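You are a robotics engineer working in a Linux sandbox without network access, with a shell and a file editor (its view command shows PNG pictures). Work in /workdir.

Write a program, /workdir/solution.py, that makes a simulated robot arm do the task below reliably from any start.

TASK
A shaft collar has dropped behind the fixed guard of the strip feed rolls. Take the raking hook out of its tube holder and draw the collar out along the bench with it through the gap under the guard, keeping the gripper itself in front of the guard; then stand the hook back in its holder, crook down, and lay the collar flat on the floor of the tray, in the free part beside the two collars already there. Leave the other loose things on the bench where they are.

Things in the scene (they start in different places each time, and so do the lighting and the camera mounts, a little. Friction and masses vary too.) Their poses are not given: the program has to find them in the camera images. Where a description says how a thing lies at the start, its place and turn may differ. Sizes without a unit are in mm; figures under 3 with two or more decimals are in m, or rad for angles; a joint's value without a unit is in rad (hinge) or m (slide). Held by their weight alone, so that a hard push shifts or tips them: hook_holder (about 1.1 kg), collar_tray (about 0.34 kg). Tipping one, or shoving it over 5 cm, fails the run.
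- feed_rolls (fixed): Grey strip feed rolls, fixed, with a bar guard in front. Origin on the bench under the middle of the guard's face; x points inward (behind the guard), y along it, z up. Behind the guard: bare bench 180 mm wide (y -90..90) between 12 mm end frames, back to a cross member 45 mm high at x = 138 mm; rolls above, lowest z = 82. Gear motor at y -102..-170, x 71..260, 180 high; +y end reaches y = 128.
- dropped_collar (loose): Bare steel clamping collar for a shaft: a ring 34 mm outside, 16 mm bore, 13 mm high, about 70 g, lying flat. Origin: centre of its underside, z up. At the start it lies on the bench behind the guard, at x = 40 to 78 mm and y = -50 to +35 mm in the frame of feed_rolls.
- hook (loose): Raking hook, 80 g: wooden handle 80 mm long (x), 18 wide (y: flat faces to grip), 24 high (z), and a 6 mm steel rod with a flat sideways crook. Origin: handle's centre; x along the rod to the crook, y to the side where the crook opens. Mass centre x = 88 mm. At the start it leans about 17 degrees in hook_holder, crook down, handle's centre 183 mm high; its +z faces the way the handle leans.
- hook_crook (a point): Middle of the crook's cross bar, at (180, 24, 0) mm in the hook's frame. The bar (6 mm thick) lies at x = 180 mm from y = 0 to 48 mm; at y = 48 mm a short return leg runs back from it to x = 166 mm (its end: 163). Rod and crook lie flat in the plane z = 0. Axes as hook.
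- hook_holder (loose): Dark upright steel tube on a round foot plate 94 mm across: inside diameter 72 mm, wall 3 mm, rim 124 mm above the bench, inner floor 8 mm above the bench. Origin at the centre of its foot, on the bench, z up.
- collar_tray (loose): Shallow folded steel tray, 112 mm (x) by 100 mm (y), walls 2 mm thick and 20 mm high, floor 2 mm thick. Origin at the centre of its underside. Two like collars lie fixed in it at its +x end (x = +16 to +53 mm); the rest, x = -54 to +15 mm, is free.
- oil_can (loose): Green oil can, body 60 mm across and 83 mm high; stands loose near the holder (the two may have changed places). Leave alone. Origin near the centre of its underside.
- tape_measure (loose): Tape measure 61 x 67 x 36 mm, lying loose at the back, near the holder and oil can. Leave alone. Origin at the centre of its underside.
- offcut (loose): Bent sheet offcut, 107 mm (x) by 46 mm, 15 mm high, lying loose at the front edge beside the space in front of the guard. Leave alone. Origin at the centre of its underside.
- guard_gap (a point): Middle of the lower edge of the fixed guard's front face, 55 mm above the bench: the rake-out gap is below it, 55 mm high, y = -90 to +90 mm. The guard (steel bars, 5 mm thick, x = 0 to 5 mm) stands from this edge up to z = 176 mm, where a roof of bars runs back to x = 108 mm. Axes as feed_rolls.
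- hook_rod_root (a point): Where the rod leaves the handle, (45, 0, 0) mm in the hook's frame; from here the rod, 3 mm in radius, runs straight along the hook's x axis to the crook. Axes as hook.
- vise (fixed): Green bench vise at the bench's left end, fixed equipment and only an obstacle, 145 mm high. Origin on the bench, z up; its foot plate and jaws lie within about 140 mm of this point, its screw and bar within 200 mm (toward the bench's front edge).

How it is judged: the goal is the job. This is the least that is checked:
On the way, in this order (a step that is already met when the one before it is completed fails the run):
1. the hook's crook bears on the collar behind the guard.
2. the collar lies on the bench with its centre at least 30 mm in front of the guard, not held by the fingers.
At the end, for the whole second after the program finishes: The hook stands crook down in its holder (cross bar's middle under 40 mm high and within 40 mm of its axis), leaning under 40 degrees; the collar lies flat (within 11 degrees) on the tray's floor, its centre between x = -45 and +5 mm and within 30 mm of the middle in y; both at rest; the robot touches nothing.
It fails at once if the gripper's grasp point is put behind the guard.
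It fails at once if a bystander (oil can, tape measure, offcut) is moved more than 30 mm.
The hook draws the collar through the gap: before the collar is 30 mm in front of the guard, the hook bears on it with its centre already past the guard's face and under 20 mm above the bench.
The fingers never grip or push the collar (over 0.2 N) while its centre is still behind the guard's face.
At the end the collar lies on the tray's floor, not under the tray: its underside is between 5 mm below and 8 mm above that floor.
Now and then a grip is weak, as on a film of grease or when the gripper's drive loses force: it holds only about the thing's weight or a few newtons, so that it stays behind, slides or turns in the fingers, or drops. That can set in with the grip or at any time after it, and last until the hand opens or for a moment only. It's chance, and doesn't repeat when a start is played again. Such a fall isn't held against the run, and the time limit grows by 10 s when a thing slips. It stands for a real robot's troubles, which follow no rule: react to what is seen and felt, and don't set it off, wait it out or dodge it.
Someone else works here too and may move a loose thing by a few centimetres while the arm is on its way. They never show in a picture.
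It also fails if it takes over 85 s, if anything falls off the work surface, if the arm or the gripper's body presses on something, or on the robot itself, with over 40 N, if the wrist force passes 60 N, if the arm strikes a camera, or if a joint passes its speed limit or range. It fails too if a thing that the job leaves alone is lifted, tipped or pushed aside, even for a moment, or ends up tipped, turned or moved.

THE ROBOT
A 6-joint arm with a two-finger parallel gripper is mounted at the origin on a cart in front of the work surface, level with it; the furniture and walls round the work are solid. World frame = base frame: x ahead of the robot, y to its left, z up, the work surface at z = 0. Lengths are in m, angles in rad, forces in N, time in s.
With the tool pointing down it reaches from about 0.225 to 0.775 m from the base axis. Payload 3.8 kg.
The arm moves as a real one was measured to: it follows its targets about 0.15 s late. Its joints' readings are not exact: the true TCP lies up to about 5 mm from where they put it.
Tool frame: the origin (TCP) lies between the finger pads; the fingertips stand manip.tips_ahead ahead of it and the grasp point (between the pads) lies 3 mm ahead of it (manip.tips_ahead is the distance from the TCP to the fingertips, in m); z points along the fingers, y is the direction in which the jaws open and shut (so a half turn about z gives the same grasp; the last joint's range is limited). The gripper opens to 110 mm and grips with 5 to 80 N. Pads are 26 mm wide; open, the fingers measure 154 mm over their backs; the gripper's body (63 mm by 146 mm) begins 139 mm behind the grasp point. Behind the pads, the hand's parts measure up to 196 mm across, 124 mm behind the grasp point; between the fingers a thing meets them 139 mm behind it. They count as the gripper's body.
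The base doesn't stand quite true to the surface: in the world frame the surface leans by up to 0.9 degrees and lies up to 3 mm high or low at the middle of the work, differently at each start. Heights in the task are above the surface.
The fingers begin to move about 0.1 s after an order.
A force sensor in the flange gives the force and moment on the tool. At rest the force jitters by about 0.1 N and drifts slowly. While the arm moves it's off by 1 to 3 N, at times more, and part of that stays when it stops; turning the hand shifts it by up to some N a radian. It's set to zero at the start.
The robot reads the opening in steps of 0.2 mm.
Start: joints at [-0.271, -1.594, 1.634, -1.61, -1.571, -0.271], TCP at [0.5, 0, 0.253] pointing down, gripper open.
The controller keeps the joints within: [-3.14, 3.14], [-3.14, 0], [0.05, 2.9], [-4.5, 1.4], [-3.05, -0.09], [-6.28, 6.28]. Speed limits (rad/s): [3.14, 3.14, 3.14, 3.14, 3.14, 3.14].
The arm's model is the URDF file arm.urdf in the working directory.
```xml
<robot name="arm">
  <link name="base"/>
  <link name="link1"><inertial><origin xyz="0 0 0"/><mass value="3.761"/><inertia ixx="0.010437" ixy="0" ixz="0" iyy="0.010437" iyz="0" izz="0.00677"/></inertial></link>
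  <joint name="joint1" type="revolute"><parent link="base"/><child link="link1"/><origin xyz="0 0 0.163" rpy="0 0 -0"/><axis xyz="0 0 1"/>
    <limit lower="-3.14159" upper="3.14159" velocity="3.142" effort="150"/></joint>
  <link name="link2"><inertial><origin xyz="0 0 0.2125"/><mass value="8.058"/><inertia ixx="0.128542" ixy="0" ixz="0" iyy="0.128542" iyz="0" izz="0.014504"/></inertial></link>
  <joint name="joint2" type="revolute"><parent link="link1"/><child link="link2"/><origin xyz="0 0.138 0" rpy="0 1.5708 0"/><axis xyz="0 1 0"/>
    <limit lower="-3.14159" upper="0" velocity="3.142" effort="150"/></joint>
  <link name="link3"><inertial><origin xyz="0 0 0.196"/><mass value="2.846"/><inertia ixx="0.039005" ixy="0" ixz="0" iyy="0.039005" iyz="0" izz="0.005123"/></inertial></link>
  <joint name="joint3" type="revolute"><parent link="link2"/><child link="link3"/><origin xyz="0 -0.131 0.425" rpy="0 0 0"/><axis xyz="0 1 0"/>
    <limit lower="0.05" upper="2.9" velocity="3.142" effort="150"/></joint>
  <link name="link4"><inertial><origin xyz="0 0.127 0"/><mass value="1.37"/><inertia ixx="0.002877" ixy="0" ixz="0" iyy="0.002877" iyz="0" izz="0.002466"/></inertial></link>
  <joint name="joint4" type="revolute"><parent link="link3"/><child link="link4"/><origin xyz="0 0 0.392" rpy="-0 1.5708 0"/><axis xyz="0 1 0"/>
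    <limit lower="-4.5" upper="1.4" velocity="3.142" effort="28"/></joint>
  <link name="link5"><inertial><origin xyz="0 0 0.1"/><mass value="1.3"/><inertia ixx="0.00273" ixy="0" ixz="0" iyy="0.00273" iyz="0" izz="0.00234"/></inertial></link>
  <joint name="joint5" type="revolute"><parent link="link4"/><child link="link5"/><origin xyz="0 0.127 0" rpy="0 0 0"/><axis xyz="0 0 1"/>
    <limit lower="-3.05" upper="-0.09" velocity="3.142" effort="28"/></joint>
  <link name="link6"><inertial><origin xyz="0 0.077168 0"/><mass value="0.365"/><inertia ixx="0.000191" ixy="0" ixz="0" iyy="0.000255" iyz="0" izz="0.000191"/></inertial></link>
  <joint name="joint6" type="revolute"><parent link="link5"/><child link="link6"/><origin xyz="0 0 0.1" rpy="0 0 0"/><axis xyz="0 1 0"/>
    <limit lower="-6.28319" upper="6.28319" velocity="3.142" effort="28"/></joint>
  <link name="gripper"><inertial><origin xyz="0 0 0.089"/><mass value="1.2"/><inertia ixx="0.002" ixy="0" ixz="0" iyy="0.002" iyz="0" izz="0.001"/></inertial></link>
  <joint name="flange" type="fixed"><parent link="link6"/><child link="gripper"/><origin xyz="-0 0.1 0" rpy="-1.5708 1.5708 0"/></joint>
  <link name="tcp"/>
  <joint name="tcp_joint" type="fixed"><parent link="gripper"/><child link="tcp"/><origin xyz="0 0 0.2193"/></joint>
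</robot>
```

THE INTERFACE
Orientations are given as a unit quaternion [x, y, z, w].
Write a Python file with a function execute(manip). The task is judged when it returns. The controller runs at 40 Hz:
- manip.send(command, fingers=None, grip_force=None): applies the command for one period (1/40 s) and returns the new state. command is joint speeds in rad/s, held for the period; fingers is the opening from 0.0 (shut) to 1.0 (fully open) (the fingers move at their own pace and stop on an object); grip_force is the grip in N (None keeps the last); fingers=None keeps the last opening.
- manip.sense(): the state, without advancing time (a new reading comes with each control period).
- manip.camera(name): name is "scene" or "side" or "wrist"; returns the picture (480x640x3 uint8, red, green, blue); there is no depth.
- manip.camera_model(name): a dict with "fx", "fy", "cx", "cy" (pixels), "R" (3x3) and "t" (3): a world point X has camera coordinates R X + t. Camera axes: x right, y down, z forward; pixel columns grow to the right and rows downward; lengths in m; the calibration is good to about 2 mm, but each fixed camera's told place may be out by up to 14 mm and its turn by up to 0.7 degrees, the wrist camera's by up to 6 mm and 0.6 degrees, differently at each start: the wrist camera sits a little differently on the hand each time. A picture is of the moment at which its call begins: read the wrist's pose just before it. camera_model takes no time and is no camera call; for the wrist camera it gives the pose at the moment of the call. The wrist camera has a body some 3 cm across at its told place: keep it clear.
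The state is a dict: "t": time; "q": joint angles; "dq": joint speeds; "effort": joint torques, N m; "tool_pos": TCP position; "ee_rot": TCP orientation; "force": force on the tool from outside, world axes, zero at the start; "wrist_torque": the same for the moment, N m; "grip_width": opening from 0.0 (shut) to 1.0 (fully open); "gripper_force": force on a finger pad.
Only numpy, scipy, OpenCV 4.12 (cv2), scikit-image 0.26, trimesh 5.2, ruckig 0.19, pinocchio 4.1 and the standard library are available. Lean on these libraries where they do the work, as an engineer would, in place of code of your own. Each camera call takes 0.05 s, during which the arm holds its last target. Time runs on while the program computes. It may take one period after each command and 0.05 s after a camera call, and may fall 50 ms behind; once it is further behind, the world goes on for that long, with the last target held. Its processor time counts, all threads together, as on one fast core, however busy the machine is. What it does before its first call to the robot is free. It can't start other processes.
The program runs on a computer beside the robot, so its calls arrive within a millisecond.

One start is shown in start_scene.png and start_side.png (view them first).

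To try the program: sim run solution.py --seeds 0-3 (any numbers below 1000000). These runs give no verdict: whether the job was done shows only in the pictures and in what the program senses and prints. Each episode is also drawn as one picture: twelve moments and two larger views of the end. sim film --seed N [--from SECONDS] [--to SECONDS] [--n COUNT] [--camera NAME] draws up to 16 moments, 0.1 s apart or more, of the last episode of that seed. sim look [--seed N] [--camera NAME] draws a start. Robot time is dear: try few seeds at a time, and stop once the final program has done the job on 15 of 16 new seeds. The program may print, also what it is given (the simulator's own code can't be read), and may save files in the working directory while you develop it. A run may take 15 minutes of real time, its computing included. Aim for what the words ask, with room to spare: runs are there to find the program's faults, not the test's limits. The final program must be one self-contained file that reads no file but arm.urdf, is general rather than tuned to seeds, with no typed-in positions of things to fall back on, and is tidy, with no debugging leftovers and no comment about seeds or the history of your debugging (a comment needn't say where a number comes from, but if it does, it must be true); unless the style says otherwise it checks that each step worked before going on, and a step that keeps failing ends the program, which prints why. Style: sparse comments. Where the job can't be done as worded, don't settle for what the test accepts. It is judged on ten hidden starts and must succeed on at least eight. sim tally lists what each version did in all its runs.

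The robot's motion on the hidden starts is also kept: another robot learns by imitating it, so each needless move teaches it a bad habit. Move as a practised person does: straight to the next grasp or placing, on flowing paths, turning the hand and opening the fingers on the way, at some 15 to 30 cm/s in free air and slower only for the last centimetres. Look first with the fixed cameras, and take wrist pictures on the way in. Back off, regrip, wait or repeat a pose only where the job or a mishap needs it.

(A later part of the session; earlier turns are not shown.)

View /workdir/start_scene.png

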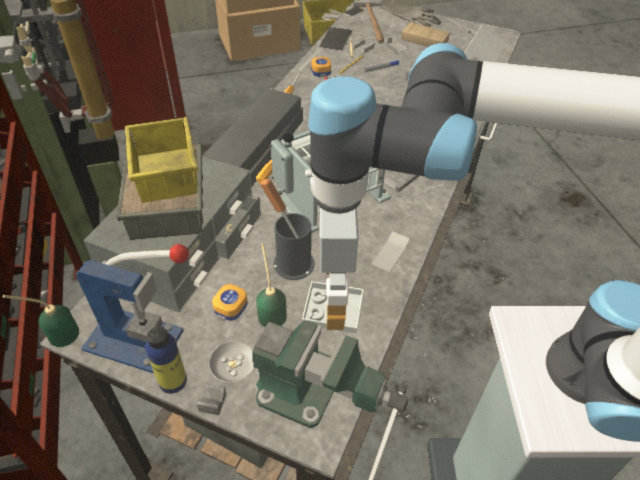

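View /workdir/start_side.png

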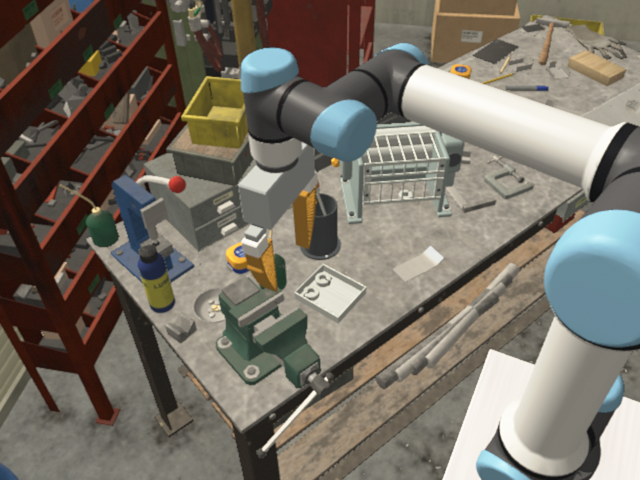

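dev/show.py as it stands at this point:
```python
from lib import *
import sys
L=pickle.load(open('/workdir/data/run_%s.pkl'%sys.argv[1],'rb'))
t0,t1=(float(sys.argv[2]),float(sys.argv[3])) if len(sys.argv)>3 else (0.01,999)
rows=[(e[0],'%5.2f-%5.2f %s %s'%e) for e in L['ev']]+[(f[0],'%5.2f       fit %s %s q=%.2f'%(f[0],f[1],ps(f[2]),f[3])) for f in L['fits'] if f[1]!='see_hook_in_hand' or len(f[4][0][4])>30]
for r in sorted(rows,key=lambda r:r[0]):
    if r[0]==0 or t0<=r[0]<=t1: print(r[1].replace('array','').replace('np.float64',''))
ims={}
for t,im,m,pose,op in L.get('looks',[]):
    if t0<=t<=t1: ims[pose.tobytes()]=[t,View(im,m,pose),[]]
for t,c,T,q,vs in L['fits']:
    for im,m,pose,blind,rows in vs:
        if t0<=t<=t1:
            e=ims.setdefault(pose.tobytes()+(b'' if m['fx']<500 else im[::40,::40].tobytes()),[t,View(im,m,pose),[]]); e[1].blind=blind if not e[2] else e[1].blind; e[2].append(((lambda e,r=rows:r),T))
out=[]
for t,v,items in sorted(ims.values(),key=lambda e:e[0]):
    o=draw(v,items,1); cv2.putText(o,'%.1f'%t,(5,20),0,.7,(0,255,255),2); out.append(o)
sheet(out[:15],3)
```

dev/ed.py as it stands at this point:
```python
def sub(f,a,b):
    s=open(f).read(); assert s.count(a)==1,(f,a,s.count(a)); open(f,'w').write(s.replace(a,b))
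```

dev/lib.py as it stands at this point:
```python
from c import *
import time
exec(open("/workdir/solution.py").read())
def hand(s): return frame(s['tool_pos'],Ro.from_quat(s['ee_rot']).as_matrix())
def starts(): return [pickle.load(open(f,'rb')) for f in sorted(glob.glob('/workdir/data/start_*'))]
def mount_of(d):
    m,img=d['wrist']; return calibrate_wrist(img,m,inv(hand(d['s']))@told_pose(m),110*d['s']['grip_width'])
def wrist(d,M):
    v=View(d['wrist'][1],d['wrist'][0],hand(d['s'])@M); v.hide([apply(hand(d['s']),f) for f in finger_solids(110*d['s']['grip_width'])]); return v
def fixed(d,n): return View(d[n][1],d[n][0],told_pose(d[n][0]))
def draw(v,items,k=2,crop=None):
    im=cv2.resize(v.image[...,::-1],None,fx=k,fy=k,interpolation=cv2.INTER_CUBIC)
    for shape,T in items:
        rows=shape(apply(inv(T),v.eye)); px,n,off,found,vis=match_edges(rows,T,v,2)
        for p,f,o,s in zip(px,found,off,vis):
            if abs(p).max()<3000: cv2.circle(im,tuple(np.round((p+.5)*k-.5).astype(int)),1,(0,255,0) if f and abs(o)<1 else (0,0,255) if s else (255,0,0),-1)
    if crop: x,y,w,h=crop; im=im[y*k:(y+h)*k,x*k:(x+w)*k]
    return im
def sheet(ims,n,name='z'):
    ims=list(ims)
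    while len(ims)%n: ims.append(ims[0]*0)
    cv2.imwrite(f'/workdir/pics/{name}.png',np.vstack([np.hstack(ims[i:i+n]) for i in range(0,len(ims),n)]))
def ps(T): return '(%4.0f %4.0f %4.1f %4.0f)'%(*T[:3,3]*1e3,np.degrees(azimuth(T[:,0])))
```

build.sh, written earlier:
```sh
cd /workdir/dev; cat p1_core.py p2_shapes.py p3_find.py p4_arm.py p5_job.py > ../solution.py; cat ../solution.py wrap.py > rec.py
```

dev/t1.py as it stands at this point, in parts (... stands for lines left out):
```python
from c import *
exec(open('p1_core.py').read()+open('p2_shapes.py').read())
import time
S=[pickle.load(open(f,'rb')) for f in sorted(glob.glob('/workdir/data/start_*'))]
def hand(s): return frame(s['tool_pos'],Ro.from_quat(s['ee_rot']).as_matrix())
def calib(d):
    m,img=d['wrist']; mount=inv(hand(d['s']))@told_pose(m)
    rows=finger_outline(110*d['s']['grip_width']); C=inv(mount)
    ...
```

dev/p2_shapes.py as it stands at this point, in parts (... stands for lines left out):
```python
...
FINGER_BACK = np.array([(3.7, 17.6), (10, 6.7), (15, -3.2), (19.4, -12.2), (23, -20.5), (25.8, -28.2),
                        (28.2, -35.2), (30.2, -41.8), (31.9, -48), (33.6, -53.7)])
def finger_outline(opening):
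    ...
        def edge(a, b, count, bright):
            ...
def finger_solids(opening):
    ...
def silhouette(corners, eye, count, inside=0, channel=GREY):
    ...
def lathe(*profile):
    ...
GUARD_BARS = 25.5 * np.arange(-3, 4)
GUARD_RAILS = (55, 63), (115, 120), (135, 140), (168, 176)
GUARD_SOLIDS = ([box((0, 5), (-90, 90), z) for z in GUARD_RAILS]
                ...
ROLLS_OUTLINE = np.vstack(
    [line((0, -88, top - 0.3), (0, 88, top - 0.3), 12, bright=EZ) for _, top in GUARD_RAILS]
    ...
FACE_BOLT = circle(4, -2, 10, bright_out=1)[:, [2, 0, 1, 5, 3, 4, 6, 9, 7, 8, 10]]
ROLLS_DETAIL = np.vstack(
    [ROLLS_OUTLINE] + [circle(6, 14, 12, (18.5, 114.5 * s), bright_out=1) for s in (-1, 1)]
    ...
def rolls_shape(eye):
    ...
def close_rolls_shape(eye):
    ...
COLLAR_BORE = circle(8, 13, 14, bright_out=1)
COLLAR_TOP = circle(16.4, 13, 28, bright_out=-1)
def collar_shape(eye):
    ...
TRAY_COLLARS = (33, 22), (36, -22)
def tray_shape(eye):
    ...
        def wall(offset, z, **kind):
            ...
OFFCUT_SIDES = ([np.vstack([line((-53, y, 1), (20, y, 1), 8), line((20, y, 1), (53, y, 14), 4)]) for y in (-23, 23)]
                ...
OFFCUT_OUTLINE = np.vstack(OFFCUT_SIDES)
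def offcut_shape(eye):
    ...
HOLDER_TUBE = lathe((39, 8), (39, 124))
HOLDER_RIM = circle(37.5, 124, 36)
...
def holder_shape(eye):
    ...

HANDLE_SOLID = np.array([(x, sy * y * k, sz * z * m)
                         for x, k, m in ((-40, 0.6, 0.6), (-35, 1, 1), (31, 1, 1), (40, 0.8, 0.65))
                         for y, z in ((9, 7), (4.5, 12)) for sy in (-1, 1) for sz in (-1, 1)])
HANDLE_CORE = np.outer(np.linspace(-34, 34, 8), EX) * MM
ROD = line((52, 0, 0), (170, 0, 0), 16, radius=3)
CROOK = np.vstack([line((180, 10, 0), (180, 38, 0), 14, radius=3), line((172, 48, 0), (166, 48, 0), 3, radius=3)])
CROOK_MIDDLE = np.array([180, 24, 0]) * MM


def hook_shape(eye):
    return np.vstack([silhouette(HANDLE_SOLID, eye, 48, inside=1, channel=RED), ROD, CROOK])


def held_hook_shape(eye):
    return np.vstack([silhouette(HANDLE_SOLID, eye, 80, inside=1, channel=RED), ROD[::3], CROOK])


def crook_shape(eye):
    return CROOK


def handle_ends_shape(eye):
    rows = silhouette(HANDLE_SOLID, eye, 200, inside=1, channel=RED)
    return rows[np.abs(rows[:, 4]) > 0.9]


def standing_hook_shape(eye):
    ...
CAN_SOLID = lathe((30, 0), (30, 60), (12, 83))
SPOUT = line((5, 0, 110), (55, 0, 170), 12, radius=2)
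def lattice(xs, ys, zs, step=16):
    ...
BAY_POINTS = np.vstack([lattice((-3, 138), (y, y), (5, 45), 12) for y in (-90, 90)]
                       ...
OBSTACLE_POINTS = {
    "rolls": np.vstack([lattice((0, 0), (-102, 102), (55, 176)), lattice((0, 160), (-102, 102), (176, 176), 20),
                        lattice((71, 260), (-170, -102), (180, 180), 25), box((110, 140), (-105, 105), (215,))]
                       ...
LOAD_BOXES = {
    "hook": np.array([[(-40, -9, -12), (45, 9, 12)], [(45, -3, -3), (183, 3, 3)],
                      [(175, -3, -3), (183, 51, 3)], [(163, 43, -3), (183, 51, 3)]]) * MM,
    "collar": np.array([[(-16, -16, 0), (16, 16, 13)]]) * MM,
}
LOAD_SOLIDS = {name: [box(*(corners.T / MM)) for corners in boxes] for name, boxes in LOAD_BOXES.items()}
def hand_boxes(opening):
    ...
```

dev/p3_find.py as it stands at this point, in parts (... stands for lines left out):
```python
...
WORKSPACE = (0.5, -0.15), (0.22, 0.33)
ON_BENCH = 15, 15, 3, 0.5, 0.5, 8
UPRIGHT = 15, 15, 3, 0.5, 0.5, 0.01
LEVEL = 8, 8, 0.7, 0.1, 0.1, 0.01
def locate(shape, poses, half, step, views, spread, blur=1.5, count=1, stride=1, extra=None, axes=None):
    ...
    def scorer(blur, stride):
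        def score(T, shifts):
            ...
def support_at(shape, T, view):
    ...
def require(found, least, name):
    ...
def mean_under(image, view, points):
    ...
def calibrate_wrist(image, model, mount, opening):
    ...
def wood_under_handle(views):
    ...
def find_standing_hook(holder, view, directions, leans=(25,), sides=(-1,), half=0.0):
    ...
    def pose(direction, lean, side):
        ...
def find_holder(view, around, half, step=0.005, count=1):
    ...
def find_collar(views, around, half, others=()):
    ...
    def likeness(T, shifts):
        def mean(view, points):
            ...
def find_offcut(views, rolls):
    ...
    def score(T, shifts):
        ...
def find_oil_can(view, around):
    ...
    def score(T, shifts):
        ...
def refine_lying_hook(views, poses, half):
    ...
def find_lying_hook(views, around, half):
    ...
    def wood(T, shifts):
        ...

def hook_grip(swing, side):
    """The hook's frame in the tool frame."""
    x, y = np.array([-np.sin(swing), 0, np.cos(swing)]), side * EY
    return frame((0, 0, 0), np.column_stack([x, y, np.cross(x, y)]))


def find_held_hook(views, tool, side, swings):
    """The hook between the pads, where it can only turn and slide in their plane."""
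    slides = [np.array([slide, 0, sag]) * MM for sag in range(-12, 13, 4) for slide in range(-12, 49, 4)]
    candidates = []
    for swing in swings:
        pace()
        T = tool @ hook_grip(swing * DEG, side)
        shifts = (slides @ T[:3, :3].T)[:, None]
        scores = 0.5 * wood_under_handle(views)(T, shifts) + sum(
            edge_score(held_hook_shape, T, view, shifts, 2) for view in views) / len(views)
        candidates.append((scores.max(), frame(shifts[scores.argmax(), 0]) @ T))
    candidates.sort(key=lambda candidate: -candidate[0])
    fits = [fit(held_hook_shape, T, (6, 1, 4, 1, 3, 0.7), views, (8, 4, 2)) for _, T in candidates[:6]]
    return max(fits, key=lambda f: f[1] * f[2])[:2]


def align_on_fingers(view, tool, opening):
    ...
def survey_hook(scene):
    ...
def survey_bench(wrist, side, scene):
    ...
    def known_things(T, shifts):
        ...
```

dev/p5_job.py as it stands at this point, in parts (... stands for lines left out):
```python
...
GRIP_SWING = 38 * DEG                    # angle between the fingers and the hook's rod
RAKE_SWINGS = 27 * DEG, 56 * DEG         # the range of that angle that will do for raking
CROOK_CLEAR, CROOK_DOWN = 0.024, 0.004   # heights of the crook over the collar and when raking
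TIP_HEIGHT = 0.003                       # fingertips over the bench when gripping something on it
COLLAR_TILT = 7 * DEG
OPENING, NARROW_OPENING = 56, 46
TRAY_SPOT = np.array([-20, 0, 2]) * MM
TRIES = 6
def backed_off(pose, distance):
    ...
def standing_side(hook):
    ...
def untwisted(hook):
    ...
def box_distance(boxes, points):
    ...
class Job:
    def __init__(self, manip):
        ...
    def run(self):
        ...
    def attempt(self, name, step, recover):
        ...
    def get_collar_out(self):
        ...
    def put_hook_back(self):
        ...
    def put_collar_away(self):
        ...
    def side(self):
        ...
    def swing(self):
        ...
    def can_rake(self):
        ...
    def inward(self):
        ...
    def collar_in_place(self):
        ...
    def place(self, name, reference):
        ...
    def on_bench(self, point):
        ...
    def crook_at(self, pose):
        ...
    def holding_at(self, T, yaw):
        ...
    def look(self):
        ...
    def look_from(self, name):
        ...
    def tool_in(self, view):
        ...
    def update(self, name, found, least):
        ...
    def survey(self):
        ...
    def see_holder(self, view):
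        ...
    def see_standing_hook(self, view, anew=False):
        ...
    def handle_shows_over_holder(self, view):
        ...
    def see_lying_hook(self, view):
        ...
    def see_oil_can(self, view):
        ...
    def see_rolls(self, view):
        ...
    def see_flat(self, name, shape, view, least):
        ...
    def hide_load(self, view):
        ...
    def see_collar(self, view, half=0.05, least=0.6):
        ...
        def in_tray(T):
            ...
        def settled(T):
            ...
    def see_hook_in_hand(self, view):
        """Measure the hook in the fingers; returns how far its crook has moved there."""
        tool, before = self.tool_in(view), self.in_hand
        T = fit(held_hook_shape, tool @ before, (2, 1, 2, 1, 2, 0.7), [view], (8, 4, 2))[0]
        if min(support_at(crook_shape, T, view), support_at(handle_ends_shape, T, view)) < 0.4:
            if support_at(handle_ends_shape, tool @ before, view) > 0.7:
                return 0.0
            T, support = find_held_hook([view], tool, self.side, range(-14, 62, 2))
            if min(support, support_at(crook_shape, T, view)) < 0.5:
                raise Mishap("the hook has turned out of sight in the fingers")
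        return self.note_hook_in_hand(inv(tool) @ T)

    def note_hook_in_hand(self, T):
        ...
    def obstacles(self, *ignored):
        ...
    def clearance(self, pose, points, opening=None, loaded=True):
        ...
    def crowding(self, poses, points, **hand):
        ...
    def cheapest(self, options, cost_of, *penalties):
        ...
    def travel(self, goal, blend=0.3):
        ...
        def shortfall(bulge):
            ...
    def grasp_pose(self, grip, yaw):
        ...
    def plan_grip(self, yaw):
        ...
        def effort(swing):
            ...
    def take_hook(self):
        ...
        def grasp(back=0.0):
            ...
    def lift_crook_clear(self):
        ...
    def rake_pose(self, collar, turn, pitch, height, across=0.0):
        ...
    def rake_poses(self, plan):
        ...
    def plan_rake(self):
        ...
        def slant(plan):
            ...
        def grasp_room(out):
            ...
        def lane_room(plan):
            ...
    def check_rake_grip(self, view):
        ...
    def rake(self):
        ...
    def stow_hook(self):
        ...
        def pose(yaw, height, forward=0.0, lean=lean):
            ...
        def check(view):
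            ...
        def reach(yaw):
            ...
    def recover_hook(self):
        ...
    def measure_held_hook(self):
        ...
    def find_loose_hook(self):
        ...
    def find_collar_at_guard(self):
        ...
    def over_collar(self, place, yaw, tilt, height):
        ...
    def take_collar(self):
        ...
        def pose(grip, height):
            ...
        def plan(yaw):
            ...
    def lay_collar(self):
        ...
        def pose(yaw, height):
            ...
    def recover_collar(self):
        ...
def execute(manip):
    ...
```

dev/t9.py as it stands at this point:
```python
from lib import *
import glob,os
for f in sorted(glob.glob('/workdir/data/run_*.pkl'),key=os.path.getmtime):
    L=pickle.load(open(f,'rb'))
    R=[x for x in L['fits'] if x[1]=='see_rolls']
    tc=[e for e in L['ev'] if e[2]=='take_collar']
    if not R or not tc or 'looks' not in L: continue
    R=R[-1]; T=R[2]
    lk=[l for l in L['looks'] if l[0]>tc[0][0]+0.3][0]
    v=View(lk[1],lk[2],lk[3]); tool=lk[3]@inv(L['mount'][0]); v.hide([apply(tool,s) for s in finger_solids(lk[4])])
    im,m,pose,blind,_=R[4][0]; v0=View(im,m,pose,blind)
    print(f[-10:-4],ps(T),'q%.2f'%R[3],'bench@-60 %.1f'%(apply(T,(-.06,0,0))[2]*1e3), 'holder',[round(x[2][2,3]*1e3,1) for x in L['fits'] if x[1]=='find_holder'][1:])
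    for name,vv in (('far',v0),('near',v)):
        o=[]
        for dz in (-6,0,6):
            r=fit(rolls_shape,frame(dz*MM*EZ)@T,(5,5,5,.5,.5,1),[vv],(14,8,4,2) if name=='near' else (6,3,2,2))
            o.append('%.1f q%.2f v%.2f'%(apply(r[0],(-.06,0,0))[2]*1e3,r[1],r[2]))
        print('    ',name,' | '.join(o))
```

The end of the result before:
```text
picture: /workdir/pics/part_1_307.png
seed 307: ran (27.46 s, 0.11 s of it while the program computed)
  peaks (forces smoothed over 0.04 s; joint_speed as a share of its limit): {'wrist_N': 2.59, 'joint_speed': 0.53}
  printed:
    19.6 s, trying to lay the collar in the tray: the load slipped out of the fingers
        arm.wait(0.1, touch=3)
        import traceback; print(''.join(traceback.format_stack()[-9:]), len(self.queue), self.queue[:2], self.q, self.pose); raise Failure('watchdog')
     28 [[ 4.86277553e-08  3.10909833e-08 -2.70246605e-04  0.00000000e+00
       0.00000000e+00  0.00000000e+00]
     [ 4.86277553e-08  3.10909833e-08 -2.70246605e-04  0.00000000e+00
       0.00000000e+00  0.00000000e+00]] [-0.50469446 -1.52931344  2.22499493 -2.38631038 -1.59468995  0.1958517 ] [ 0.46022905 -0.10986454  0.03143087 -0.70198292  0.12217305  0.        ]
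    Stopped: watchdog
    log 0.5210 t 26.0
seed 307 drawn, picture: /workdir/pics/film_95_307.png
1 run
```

```bash
cd /workdir/dev && python show.py 0.5210 1 27
```

View /workdir/pics/part_1_307.png

View /workdir/pics/z.png

```text
 0.00- 0.00 move (([ 659., -204.,  261.]), ([-166.,  -12.,   -5.]), (0.0))
 0.00- 0.88 survey None
 0.00       fit calibrate_wrist (   5   -3 -1.1   -0) q=0.96
 0.00       fit find_holder ( 622 -205 -0.6    0) q=0.79
 0.00       fit find_standing_hook ( 678 -207 173.1 -158) q=0.95
 2.28       fit find_holder ( 634 -228 -1.2    0) q=0.86
 2.36- 2.36 move (([ 673., -230.,  226.]), ([-163.,  -13.,   -3.]), (0.0))
 2.36       fit find_standing_hook ( 685 -229 172.5 -158) q=0.80
 2.93       fit find_holder ( 633 -228 -1.0    0) q=0.90
 3.01- 3.01 move (([ 691., -228.,  173.]), ([-164.,  -12.,   -4.]), (0.0))
 3.01       fit find_standing_hook ( 691 -228 173.1 -158) q=0.95
 3.01       fit find_oil_can ( 645 -120 -1.0    0) q=0.97
 3.83- 4.13 grip 15.690678733031676
 4.13- 4.13 move (([ 714., -222.,  317.]), ([-164.,  -12.,   -4.]), (0.0))
 4.13- 4.16 plan_rake ((-0.06, (0.06000000000000002), 0), (-0.2617993877991494))
 4.13-11.18 rake None
 4.16- 4.21 travel 263
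 4.21- 4.21 move (([ 364., -148.,  203.]), ([-71.,  41.,   0.]), ([-34.,  50.,   0.]))
 5.23- 5.23 see_hook_in_hand (([ 0.1, -0.1,  0. ]), (38.5), ([-112. ,  -24.5,  140.9]))
 5.23       fit see_hook_in_hand ( 711 -220 311.7 -158) q=0.92
 6.13- 6.13 see_hook_in_hand (([ 0.2, -0.2,  0.2]), (38.8), ([-112.4,  -24.7,  140.5]))
 6.13- 6.13 move (([ 368., -159.,   70.]), ([-71.,  38.,   0.]), (0.0))
 6.13       fit see_hook_in_hand ( 509 -136 260.6 -117) q=0.92
 6.98- 6.98 see_hook_in_hand (([ 0.3, -0.2,  0.3]), (38.9), ([-112.6,  -24.8,  140.4]))
 6.98       fit see_hook_in_hand ( 369 -147 194.8  -73) q=0.88
 7.08       fit see_rolls ( 425 -343  2.0  -55) q=0.78
 7.08       fit see_flat ( 367 -254  1.9   81) q=0.56
 7.11       fit see_flat ( 364 -271  1.9   81) q=0.73
 7.13- 7.13 plan_rake ((-0.06, (0.06000000000000002), 0), (-0.2617993877991494))
 7.13       fit see_collar ( 419 -404  2.2    0) q=1.00
 7.73- 7.73 see_hook_in_hand (([ 0.3, -0.2,  0.2]), (38.9), ([-112.6,  -25.1,  140.3]))
 7.73- 7.73 move (([ 397., -258.,   65.]), ([-70.,  39.,   0.]), (0.0))
 7.73       fit see_hook_in_hand ( 363 -162 86.8  -70) q=0.94
 8.51- 8.51 move (([ 398., -263.,   63.]), ([-70.,  33.,   0.]), (0.0))
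 8.51- 8.51 move (([ 413., -112.,   71.]), ([-70.,  30.,   0.]), (0.0))
 8.51       fit see_collar ( 418 -404  2.2    0) q=0.94
10.68-10.68 move (([ 414., -115.,  116.]), ([-70.,  30.,   0.]), (0.0))
11.18-11.18 see_hook_in_hand (([ 0.3, -0.1,  0.2]), (38.9), ([-112.5,  -25.3,  140.3]))
11.18-15.68 stow_hook None
11.18-15.68 put_hook_back None
11.18       fit see_hook_in_hand ( 413 -113 88.8  -70) q=0.96
11.18       fit see_collar ( 435 -261  1.6    0) q=0.94
11.26-11.33 travel 503
11.33-11.33 move (([ 673., -202.,  329.]), ([-114.,  -26.,   -0.]), ([-34.,  49.,  50.]))
12.36-12.36 see_hook_in_hand (([ 0.3, -0. ,  0.2]), (38.8), ([-112.2,  -25.2,  140.5]))
12.36       fit see_hook_in_hand ( 499 -106 261.8  -90) q=0.92
12.43       fit find_holder ( 635 -225 -0.7    0) q=0.88
12.46       fit see_flat ( 478 -125  1.1  -41) q=0.72
12.48       fit see_flat ( 478 -124  1.0  -40) q=0.75
13.23-13.23 see_hook_in_hand (([ 0.1, -0. ,  0.1]), (38.6), ([-111.9,  -25.3,  140.7]))
13.23       fit see_hook_in_hand ( 666 -194 328.6 -114) q=0.92
13.31-13.31 move (([ 671., -206.,  204.]), ([-114.,  -26.,   -0.]), (0.0))
13.31-13.31 move (([ 671., -208.,  187.]), ([-114.,  -26.,   -0.]), (0.0))
13.31       fit find_holder ( 635 -228 -1.3   -0) q=0.92
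15.21-15.21 move (([ 657., -237.,  255.]), ([-114.,  -26.,   -0.]), (0.0))
15.68-15.78 travel 663
15.68-19.18 take_collar None
15.68-19.63 put_collar_away EXC Mishap('the load slipped out of the fingers')
15.78-15.78 move (([ 433., -259.,  127.]), ([-35.,   7.,   0.]), ([-17.,  25.,  25.]))
15.78-15.78 move (([ 433., -259.,   57.]), ([-35.,   7.,   0.]), (0.0))
17.51-17.51 move (([ 430., -260.,   31.]), ([-25.,   7.,   0.]), (0.0))
17.51-17.51 move (([ 430., -260.,   27.]), ([-25.,   7.,   0.]), (0.0))
17.51       fit see_collar ( 432 -261  1.6    0) q=0.94
18.93-19.18 grip 30.055384615384614
19.18-19.18 move (([ 430., -260.,   72.]), ([-25.,   7.,   0.]), (0.0))
19.18-19.18 move (([ 461., -109.,   84.]), ([-40.,   7.,   0.]), ([0., 0., 0.]))
19.18-19.18 travel 790
19.18-19.63 lay_collar EXC Mishap('the load slipped out of the fingers')
20.08-21.36 recover_collar None
20.38-20.38 move (([ 430., -258.,  110.]), ([-26.,   7.,   0.]), (0.0))
21.23       fit see_flat ( 475 -125  1.5  -40) q=0.65
21.33       fit see_flat ( 475 -125  1.5  -40) q=0.67
21.36-21.38 travel 849
21.36-23.73 take_collar None
21.36-26.01 put_collar_away EXC Failure('watchdog')
21.36       fit see_collar ( 432 -260  1.6    0) q=0.98
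21.38-21.38 move (([ 429., -259.,  127.]), ([-25.,   7.,   0.]), ([-17.,  25.,   0.]))
21.38-21.38 move (([ 429., -259.,   57.]), ([-25.,   7.,   0.]), (0.0))
22.26-22.26 move (([ 429., -259.,   31.]), ([-25.,   7.,   0.]), (0.0))
22.26-22.26 move (([ 429., -259.,   27.]), ([-25.,   7.,   0.]), (0.0))
22.26       fit see_collar ( 432 -260  1.6    0) q=0.98
23.46-23.73 grip 27.62443438914027
23.73-23.73 move (([ 429., -259.,   72.]), ([-25.,   7.,  -0.]), (0.0))
23.73-23.73 move (([ 458., -111.,   84.]), ([-40.,   7.,   0.]), ([0., 0., 0.]))
23.73-23.73 travel 967
23.73-26.01 lay_collar EXC Failure('watchdog')
24.93       fit see_flat ( 477 -125  1.6  -41) q=0.65
25.03-25.03 move (([ 460., -110.,   34.]), ([-40.,   7.,   0.]), (0.0))
25.03-25.03 move (([ 460., -110.,   25.]), ([-40.,   7.,   0.]), (0.0))
25.03       fit see_flat ( 477 -124  1.2  -40) q=0.63
```

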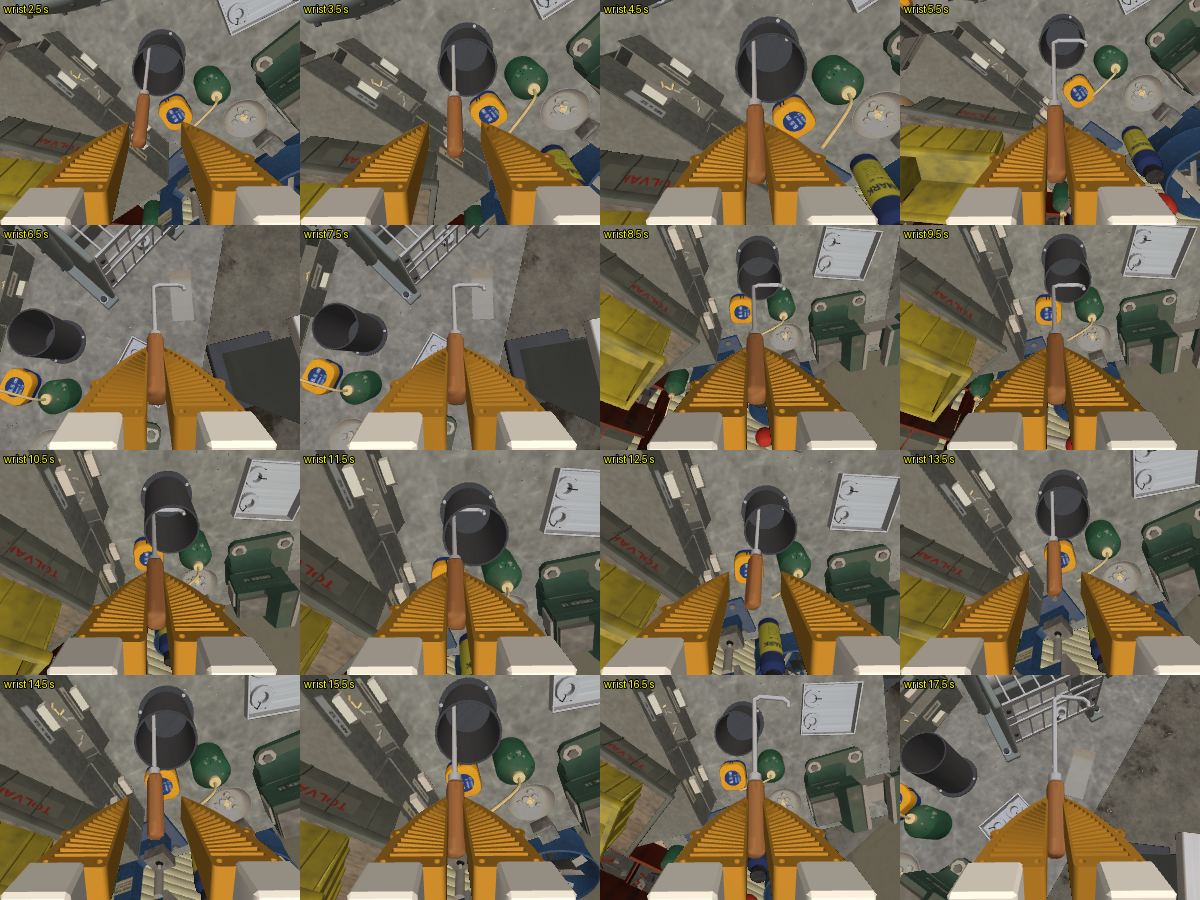

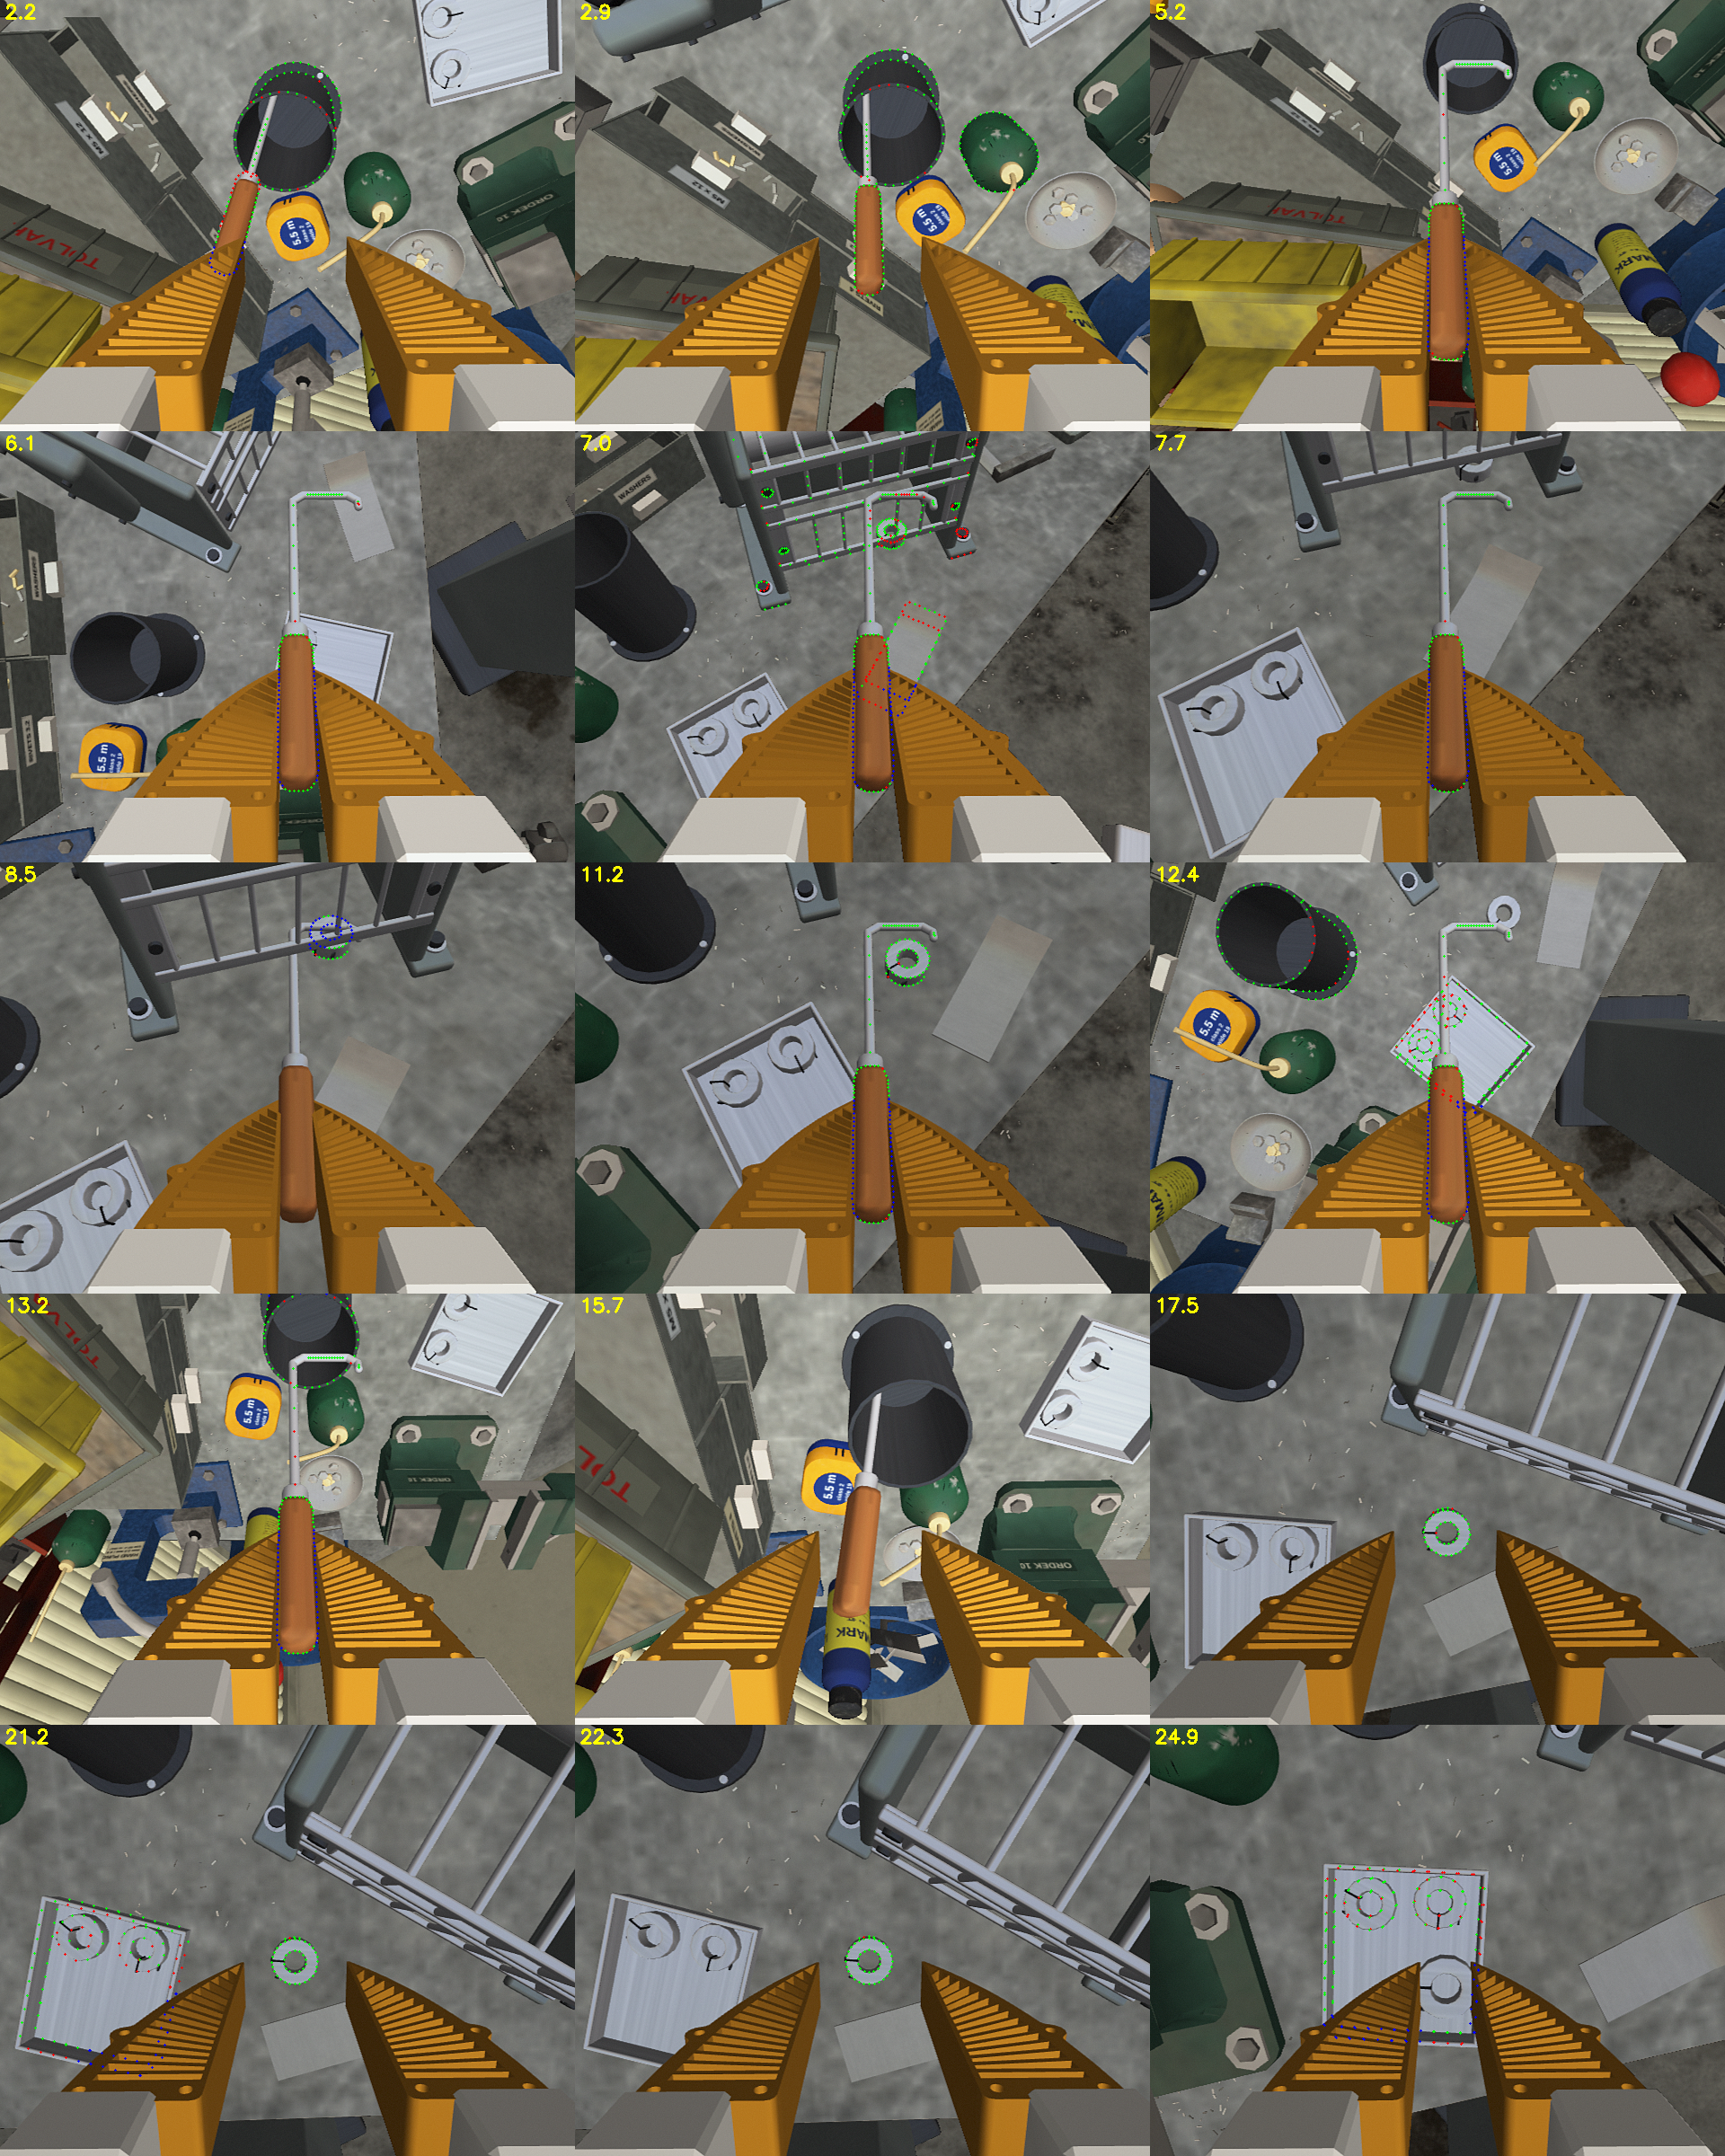

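```bash
cd /workdir/dev && python - <<'E'
from ed import sub
sub('p2_shapes.py','''CROOK_MIDDLE =''','''BESIDE_CROOK = np.vstack([line((180, y, 0), (180, y + 16, 0), 6, radius=3) for y in (-26, 58)])
CROOK_MIDDLE =''')
sub('p3_find.py','''def find_held_hook(views, tool, side, swings):''','''def crook_support(T, view):
    """A bar that runs on past the crook's ends is something else, such as a rail of the guard."""
    return support_at(crook_shape, T, view) - support_at(lambda eye: BESIDE_CROOK, T, view)


def find_held_hook(views, tool, side, swings):''')
sub('p5_job.py','''        if min(support_at(crook_shape, T, view), support_at(handle_ends_shape, T, view)) < 0.4:
            if support_at(handle_ends_shape, tool @ before, view) > 0.7:
                return 0.0
            T, support = find_held_hook([view], tool, self.side, range(-14, 62, 2))
            if min(support, support_at(crook_shape, T, view)) < 0.5:
                raise Mishap("the hook has turned out of sight in the fingers")
''','''        if min(crook_support(T, view), support_at(handle_ends_shape, T, view)) < 0.4:
            T, support = find_held_hook([view], tool, self.side, range(-14, 62, 2))
            if min(support, crook_support(T, view)) < 0.5:
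                if support_at(handle_ends_shape, tool @ before, view) > 0.7:
                    return 0.0
                raise Mishap("the hook has turned out of sight in the fingers")
''')
E
sh build.sh; cat > t16.py <<'E'
from lib import *
import glob,os,lib
n=0; res={}
_f=find_held_hook; cnt=[0]
def fh(*a): cnt[0]+=1; return _f(*a)
lib.find_held_hook=fh
for f in sorted(glob.glob('/workdir/data/run_*.pkl'),key=os.path.getmtime)[-12:]:
    L=pickle.load(open(f,'rb')); M=L['mount'][0]
    F=[x for x in L['fits'] if x[1]=='see_hook_in_hand' and x[3]>0.6 and len(x[4][0][4])>30]
    for t,c,T,q,vs in F:
        im,m,pose,blind,_=vs[0]; v=View(im,m,pose,blind); tool=pose@inv(M); H=inv(tool)@T; o=[]
        for d in (0,-10,-6,-3,3,6):
            J=Job.__new__(Job); J.mount=M; J.hook_slipped=False; J.in_hand=frame(H[:3,3],pin.exp3(d*DEG*EY)@H[:3,:3]); cnt[0]=0
            try: J.see_hook_in_hand(v); e=np.linalg.norm(apply(J.in_hand,CROOK_MIDDLE)-apply(H,CROOK_MIDDLE))*1e3
            except Mishap: e=99
            o.append('%3.0f%s'%(e,'s' if cnt[0] else ' ')); res.setdefault(d,[]).append(e)
        if any(float(x[:3])>4 for x in o) or 's' in o[0]: print(f[-10:-4],'%5.1f q%.2f'%(t,q),*o,' cs %.2f %.2f'%(support_at(crook_shape,T,v),crook_support(T,v)))
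for d,e in res.items(): print(d,len(e),np.mean(np.array(e)<4).round(2))
E
time OMP_NUM_THREADS=1 python t16.py
```

```text
0.5423   7.1 q0.94   0s  99s  99s  99s  99s  99s  cs 1.00 0.25
0.5423   7.8 q0.87   0    0s   0s   6    5    5   cs 1.00 1.00
0.5423  22.1 q0.88   0   33   16    8    9    0s  cs 1.00 0.58
0.5423  22.8 q0.94   0   34    0s   0s   6    6   cs 1.00 1.00
0.5423  26.3 q0.96   0    0s   0s   0s   8   16   cs 1.00 1.00
0.5423  28.2 q0.94   0    0s   0s   7    7    0s  cs 0.94 0.94
0.5265   6.4 q0.92   0    3s   3s   6    3s   3s  cs 0.94 0.94
0.5265   7.7 q0.85   0    1s  15    7    7    1s  cs 0.88 0.55
0.5265   8.4 q0.81   1    2s  18    1    6    6   cs 0.94 0.94
0.5265  11.8 q0.89   0    1s   1s   1s   8    1s  cs 1.00 1.00
0.5138   5.5 q0.92   0    0s   0s   0s   6    0s  cs 1.00 1.00
0.5138   6.5 q0.94   0    0s   0s   0s   6    6   cs 1.00 1.00
0.5138   8.2 q0.91   0   30   15    8    6    6   cs 1.00 1.00
0.5138  11.3 q0.94   0    1s   1s   1s   6   22   cs 1.00 1.00
0.5138  12.5 q0.91   0    1s   1s   1s   6    1s  cs 1.00 1.00
0.5114   6.0 q0.88   0    0s   0s   0s   6    0s  cs 1.00 1.00
0.5114   8.0 q0.91   0    5s   5s   6    5   12   cs 1.00 0.75
0.5114   8.7 q0.91   0   29    1s   1s   1s   1s  cs 0.94 0.94
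0.5114  11.8 q0.60   8s   8s   8s   8s   8    8s  cs 0.18 0.18
0.5114  13.7 q0.64   0    0s   0s   5    0s   0s  cs 0.76 0.76
0.5114  14.3 q0.82   0    6    5    5    5    1s  cs 0.82 0.82
0.5114  14.9 q0.80   0    5    5    5    6   17   cs 0.82 0.82
0.5322   6.3 q0.94   0    0s   0s   0s   0s   6   cs 1.00 1.00
0.5322   7.2 q0.91   0   34    0s   0s   0s   0s  cs 0.88 0.80
0.5322   7.9 q0.91   0    0s   0s   0s   7    7   cs 0.94 0.94
0.5322  11.1 q0.94   0    0s   0s   0s   8    0s  cs 1.00 1.00
0.5322  12.2 q0.89   0    1s  23   13    1s  20   cs 0.88 0.88
0.5322  12.9 q0.94   0    0s   0s   7    7    0s  cs 0.94 0.86
0.5440   7.7 q0.94   0    1s   1s  12    1s   1s  cs 1.00 0.67
0.5440   8.4 q0.90   0    1s   1s   1s   8    5   cs 0.82 0.82
0.5440  11.8 q0.96   0    0s   6    6    6    0s  cs 1.00 1.00
0.5440  12.9 q0.92   0    0s   0s   0s   6   17   cs 1.00 1.00
0.5440  13.8 q0.96   0    1s   1s   1s   7    1s  cs 1.00 0.83
0.5313   5.1 q0.60   2   17s  17s  17s   8   17s  cs 0.24 0.24
0.5313   7.2 q0.62   0   19s  19s  19s  19s  19s  cs 1.00 0.92
0.5313   7.9 q0.78   0    6    6    6    1s   1s  cs 1.00 0.92
0.5313   8.5 q0.71   0    6    2s   6    6   18   cs 0.94 0.94
0.5313  16.2 q0.94   0    1s   1s   6    1s   1s  cs 1.00 0.92
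0.5313  16.9 q0.88   0    0s   0s   7    0s   0s  cs 1.00 0.92
0.5313  17.6 q0.96   0s  37   99s  99s  99s  99s  cs 1.00 0.25
0.5313  18.3 q0.94   0    0s   0s   0s   6    6   cs 0.94 0.94
0.5313  21.7 q0.94   0    0s   0s   6    8    0s  cs 1.00 1.00
0.5313  22.8 q0.85   0    1s   1s   6    1s   1s  cs 1.00 1.00
0.5313  23.7 q0.90   0    0s   0s   6    6    0s  cs 0.88 0.72
0.5317   6.9 q0.92   0    1s   1s   6    6    1s  cs 0.88 0.47
0.5317  10.9 q0.94   0    1s   1s   1s   6    1s  cs 1.00 1.00
0.5317  12.6 q0.91   0    1s   7    7    6    6   cs 0.94 0.94
0.5340   7.9 q0.94   0    0s   0s   0s   5    0s  cs 1.00 0.67
0.5340  13.8 q0.94   0    1s   1s   1s   6    6   cs 1.00 0.75
0.5014   7.5 q0.85   0   33    1s   5    1s   1s  cs 0.82 0.66
0.5014  11.8 q0.94   0    0s   0s   0s   6    0s  cs 1.00 1.00
0.5014  20.8 q0.72   7    7s   7    7    7s   7s  cs 0.41 0.41
0.5014  21.5 q0.96   0    0s   0s   0s   7    7   cs 1.00 1.00
0.5286   5.8 q0.85   0    0s   0s   6    0s   0s  cs 0.88 0.88
0.5286  15.3 q0.96   0    0s   0s   0s   9    0s  cs 1.00 1.00
0.5286  16.0 q0.96   0   28    0s   0s   7    0s  cs 1.00 1.00
0.5286  20.1 q0.92   0    0s   0s   0s   7    0s  cs 0.94 0.94
0.5286  20.9 q0.92   0    0s   0s   0s   8    0s  cs 1.00 0.83
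0.5210   5.2 q0.92   0    0s   0s   6    6    0s  cs 1.00 1.00
0.5210   6.1 q0.92   0    0s   0s   0s   7    7   cs 1.00 1.00
0.5210  11.2 q0.96   0    0s   6    6    8    0s  cs 1.00 1.00
0.5210  13.2 q0.92   0    1s   7    7    6    7   cs 1.00 0.92
0 93 0.98
-10 93 0.81
-6 93 0.8
-3 93 0.63
3 93 0.46
6 93 0.7

real	0m33.127s
user	0m30.901s
sys	0m2.018s
```

```bash
cd /workdir/dev && grep -n "crook_shape\|CROOK\b" p*_*.py; python - <<'E'
from ed import sub
sub('p2_shapes.py','''BESIDE_CROOK = np.vstack([line((180, y, 0), (180, y + 16, 0), 6, radius=3) for y in (-26, 58)])
''','''CROOK_BENDS = np.vstack([line((174, 1, 0), (179, 6, 0), 4, radius=3), line((179, 42, 0), (174, 47, 0), 4, radius=3)])
BESIDE_CROOK = np.vstack([line((180, y, 0), (180, y + 16, 0), 6, radius=3) for y in (-26, 58)])
''')
sub('p2_shapes.py','''def handle_ends_shape(eye):''','''def both_edges(bars):
    """The shape made of the two visible edges of round bars."""
    def shape(eye):
        out = unit(np.cross(bars[:, 3:6], bars[:, :3] - eye)) * bars[:, 6:7]
        return np.vstack([samples((bars[:, :3] + s * out) / MM, bars[:, 3:6]) for s in (-1, 1)])
    return shape


def handle_shape(eye):
    return silhouette(HANDLE_SOLID, eye, 80, inside=1, channel=RED)


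def handle_ends_shape(eye):''')
sub('p2_shapes.py','''np.vstack([silhouette(HANDLE_SOLID, eye, 80, inside=1, channel=RED), ROD[::3], CROOK])''','''np.vstack([handle_shape(eye), ROD[::3], CROOK])''')
sub('p3_find.py','''def crook_support(T, view):
    """A bar that runs on past the crook's ends is something else, such as a rail of the guard."""
    return support_at(crook_shape, T, view) - support_at(lambda eye: BESIDE_CROOK, T, view)
''','''def follow_held_hook(T, view):
    """Refine a held hook: place its handle, then swing it until the crook's outline matches.

    A bar that runs on past the crook's ends is something else, such as a rail of the guard.
    Returns the pose and the lesser of the supports for crook and handle.
    """
    T = fit(handle_shape, T, (3, 1, 2, 0.5, 0.1, 0.3), [view], (8, 4, 2))[0]
    angles = np.arange(-14, 14.1, 0.2)
    swung = [T @ frame(rotation=pin.exp3(angle * DEG * EY)) for angle in angles]
    shifts = np.array([[apply(S, CROOK_MIDDLE)] for S in swung]) - apply(T, CROOK_MIDDLE)
    bar, bends, beside = (edge_score(both_edges(bars), T, view, shifts, 0.8, 1, PC[0])[:, 0]
                          for bars in (CROOK[:14], np.vstack([CROOK_BENDS, CROOK[14:]]), BESIDE_CROOK))
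    score = bar + PC[1] * bends - PC[2] * beside.clip(0) - PC[3] * np.abs(angles)
    T = fit(held_hook_shape, swung[score.argmax()], (2, 1, 2, 1, 2, 0.7), [view], (2, 2))[0]
    return T, min(score.max(), support_at(handle_ends_shape, T, view)), score
''')
E
sh build.sh; cat > t17.py <<'E'
from lib import *
import glob,os,lib
D=[]
for f in sorted(glob.glob('/workdir/data/run_*.pkl'),key=os.path.getmtime):
    L=pickle.load(open(f,'rb'))
    if 'mount' not in L: continue
    F=[x for x in L['fits'] if x[1]=='see_hook_in_hand' and len(x[4][0][4])>30]
    for t,c,T,q,vs in F: D.append((f[-10:-4],t,q,T,vs[0][:4]))
pickle.dump(D,open('/workdir/data/held.pk','wb')); print(len(D))
E
python t17.py; cat > t18.py <<'E'
from lib import *
import lib
D=pickle.load(open('/workdir/data/held.pk','rb')); V=[View(*d[4]) for d in D]; rng=np.random.default_rng(0)
for PC in ((8,1,.5,.005),(5,1,.5,.005),(12,1,.5,.005),(8,1.5,.5,.005),(8,1,.2,.005)):
    lib.PC=PC; E=[];S=[]
    for (k,t,q,T,_),v in zip(D,V):
        if q<.8: continue
        e=[];s=[]
        for d in (0,-10,-6,-3,3,6):
            r=follow_held_hook(T@frame(rotation=pin.exp3(d*DEG*EY)),v); e.append(np.linalg.norm(apply(r[0],CROOK_MIDDLE)-apply(T,CROOK_MIDDLE))*1e3); s.append(r[2].max())
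        E.append(e);S.append(s)
        if PC==(8,1,.5,.005) and max(e)>3: print(k,round(t,1),round(q,2),np.round(e),np.round(s,2))
    E=np.array(E);S=np.array(S); print(PC,(E<3).mean(0).round(2),np.percentile(S[E<3],(0,5,50)).round(2),np.sort(S[E>3])[::-1][:8].round(2))
E
OMP_NUM_THREADS=1 python t18.py
```

```text
p2_shapes.py:129:CROOK = np.vstack([line((180, 10, 0), (180, 38, 0), 14, radius=3), line((172, 48, 0), (166, 48, 0), 3, radius=3)])
p2_shapes.py:130:BESIDE_CROOK = np.vstack([line((180, y, 0), (180, y + 16, 0), 6, radius=3) for y in (-26, 58)])
p2_shapes.py:135:    return np.vstack([silhouette(HANDLE_SOLID, eye, 48, inside=1, channel=RED), ROD, CROOK])
p2_shapes.py:139:    return np.vstack([silhouette(HANDLE_SOLID, eye, 80, inside=1, channel=RED), ROD[::3], CROOK])
p2_shapes.py:142:def crook_shape(eye):
p2_shapes.py:143:    return CROOK
p2_shapes.py:176:    "hook": np.vstack([lattice((-40, 40), (-9, 9), (-12, 12), 20), ROD[:, :3], CROOK[::3, :3]]),
p3_find.py:159:    return support_at(crook_shape, T, view) - support_at(lambda eye: BESIDE_CROOK, T, view)
152
0.5584 29.0 0.89 [ 1. 17. 17. 17.  1.  1.] [0.14 0.14 0.16 0.15 0.14 0.15]
0.5265 7.7 0.85 [ 8.  8. 15.  8.  7.  7.] [0.78 0.72 0.78 0.81 0.89 0.81]
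0.5114 14.9 0.8 [0. 3. 1. 1. 1. 1.] [1.54 1.28 1.41 1.45 1.55 1.54]
0.5440 6.0 0.83 [0. 4. 1. 0. 0. 0.] [1.47 1.26 1.33 1.35 1.5  1.44]
(8, 1, 0.5, 0.005) [0.99 0.97 0.98 0.98 0.99 0.99] [0.14 0.85 1.12] [1.28 1.26 0.89 0.81 0.81 0.78 0.78 0.72]
(5, 1, 0.5, 0.005) [0.99 0.97 0.98 0.99 0.99 0.99] [0.15 0.98 1.31] [1.37 1.32 1.02 0.96 0.95 0.94 0.9  0.87]
(12, 1, 0.5, 0.005) [0.99 0.96 0.98 0.98 0.99 0.99] [0.11 0.68 0.92] [1.22 1.13 0.71 0.67 0.63 0.63 0.56 0.55]
(8, 1.5, 0.5, 0.005) [0.99 0.97 0.98 0.99 0.99 0.99] [0.21 1.04 1.36] [1.52 1.49 1.02 0.94 0.94 0.92 0.88 0.83]
(8, 1, 0.2, 0.005) [0.98 0.97 0.98 0.98 0.99 0.99] [0.14 0.89 1.13] [1.28 1.26 0.94 0.88 0.87 0.84 0.84 0.78]
```

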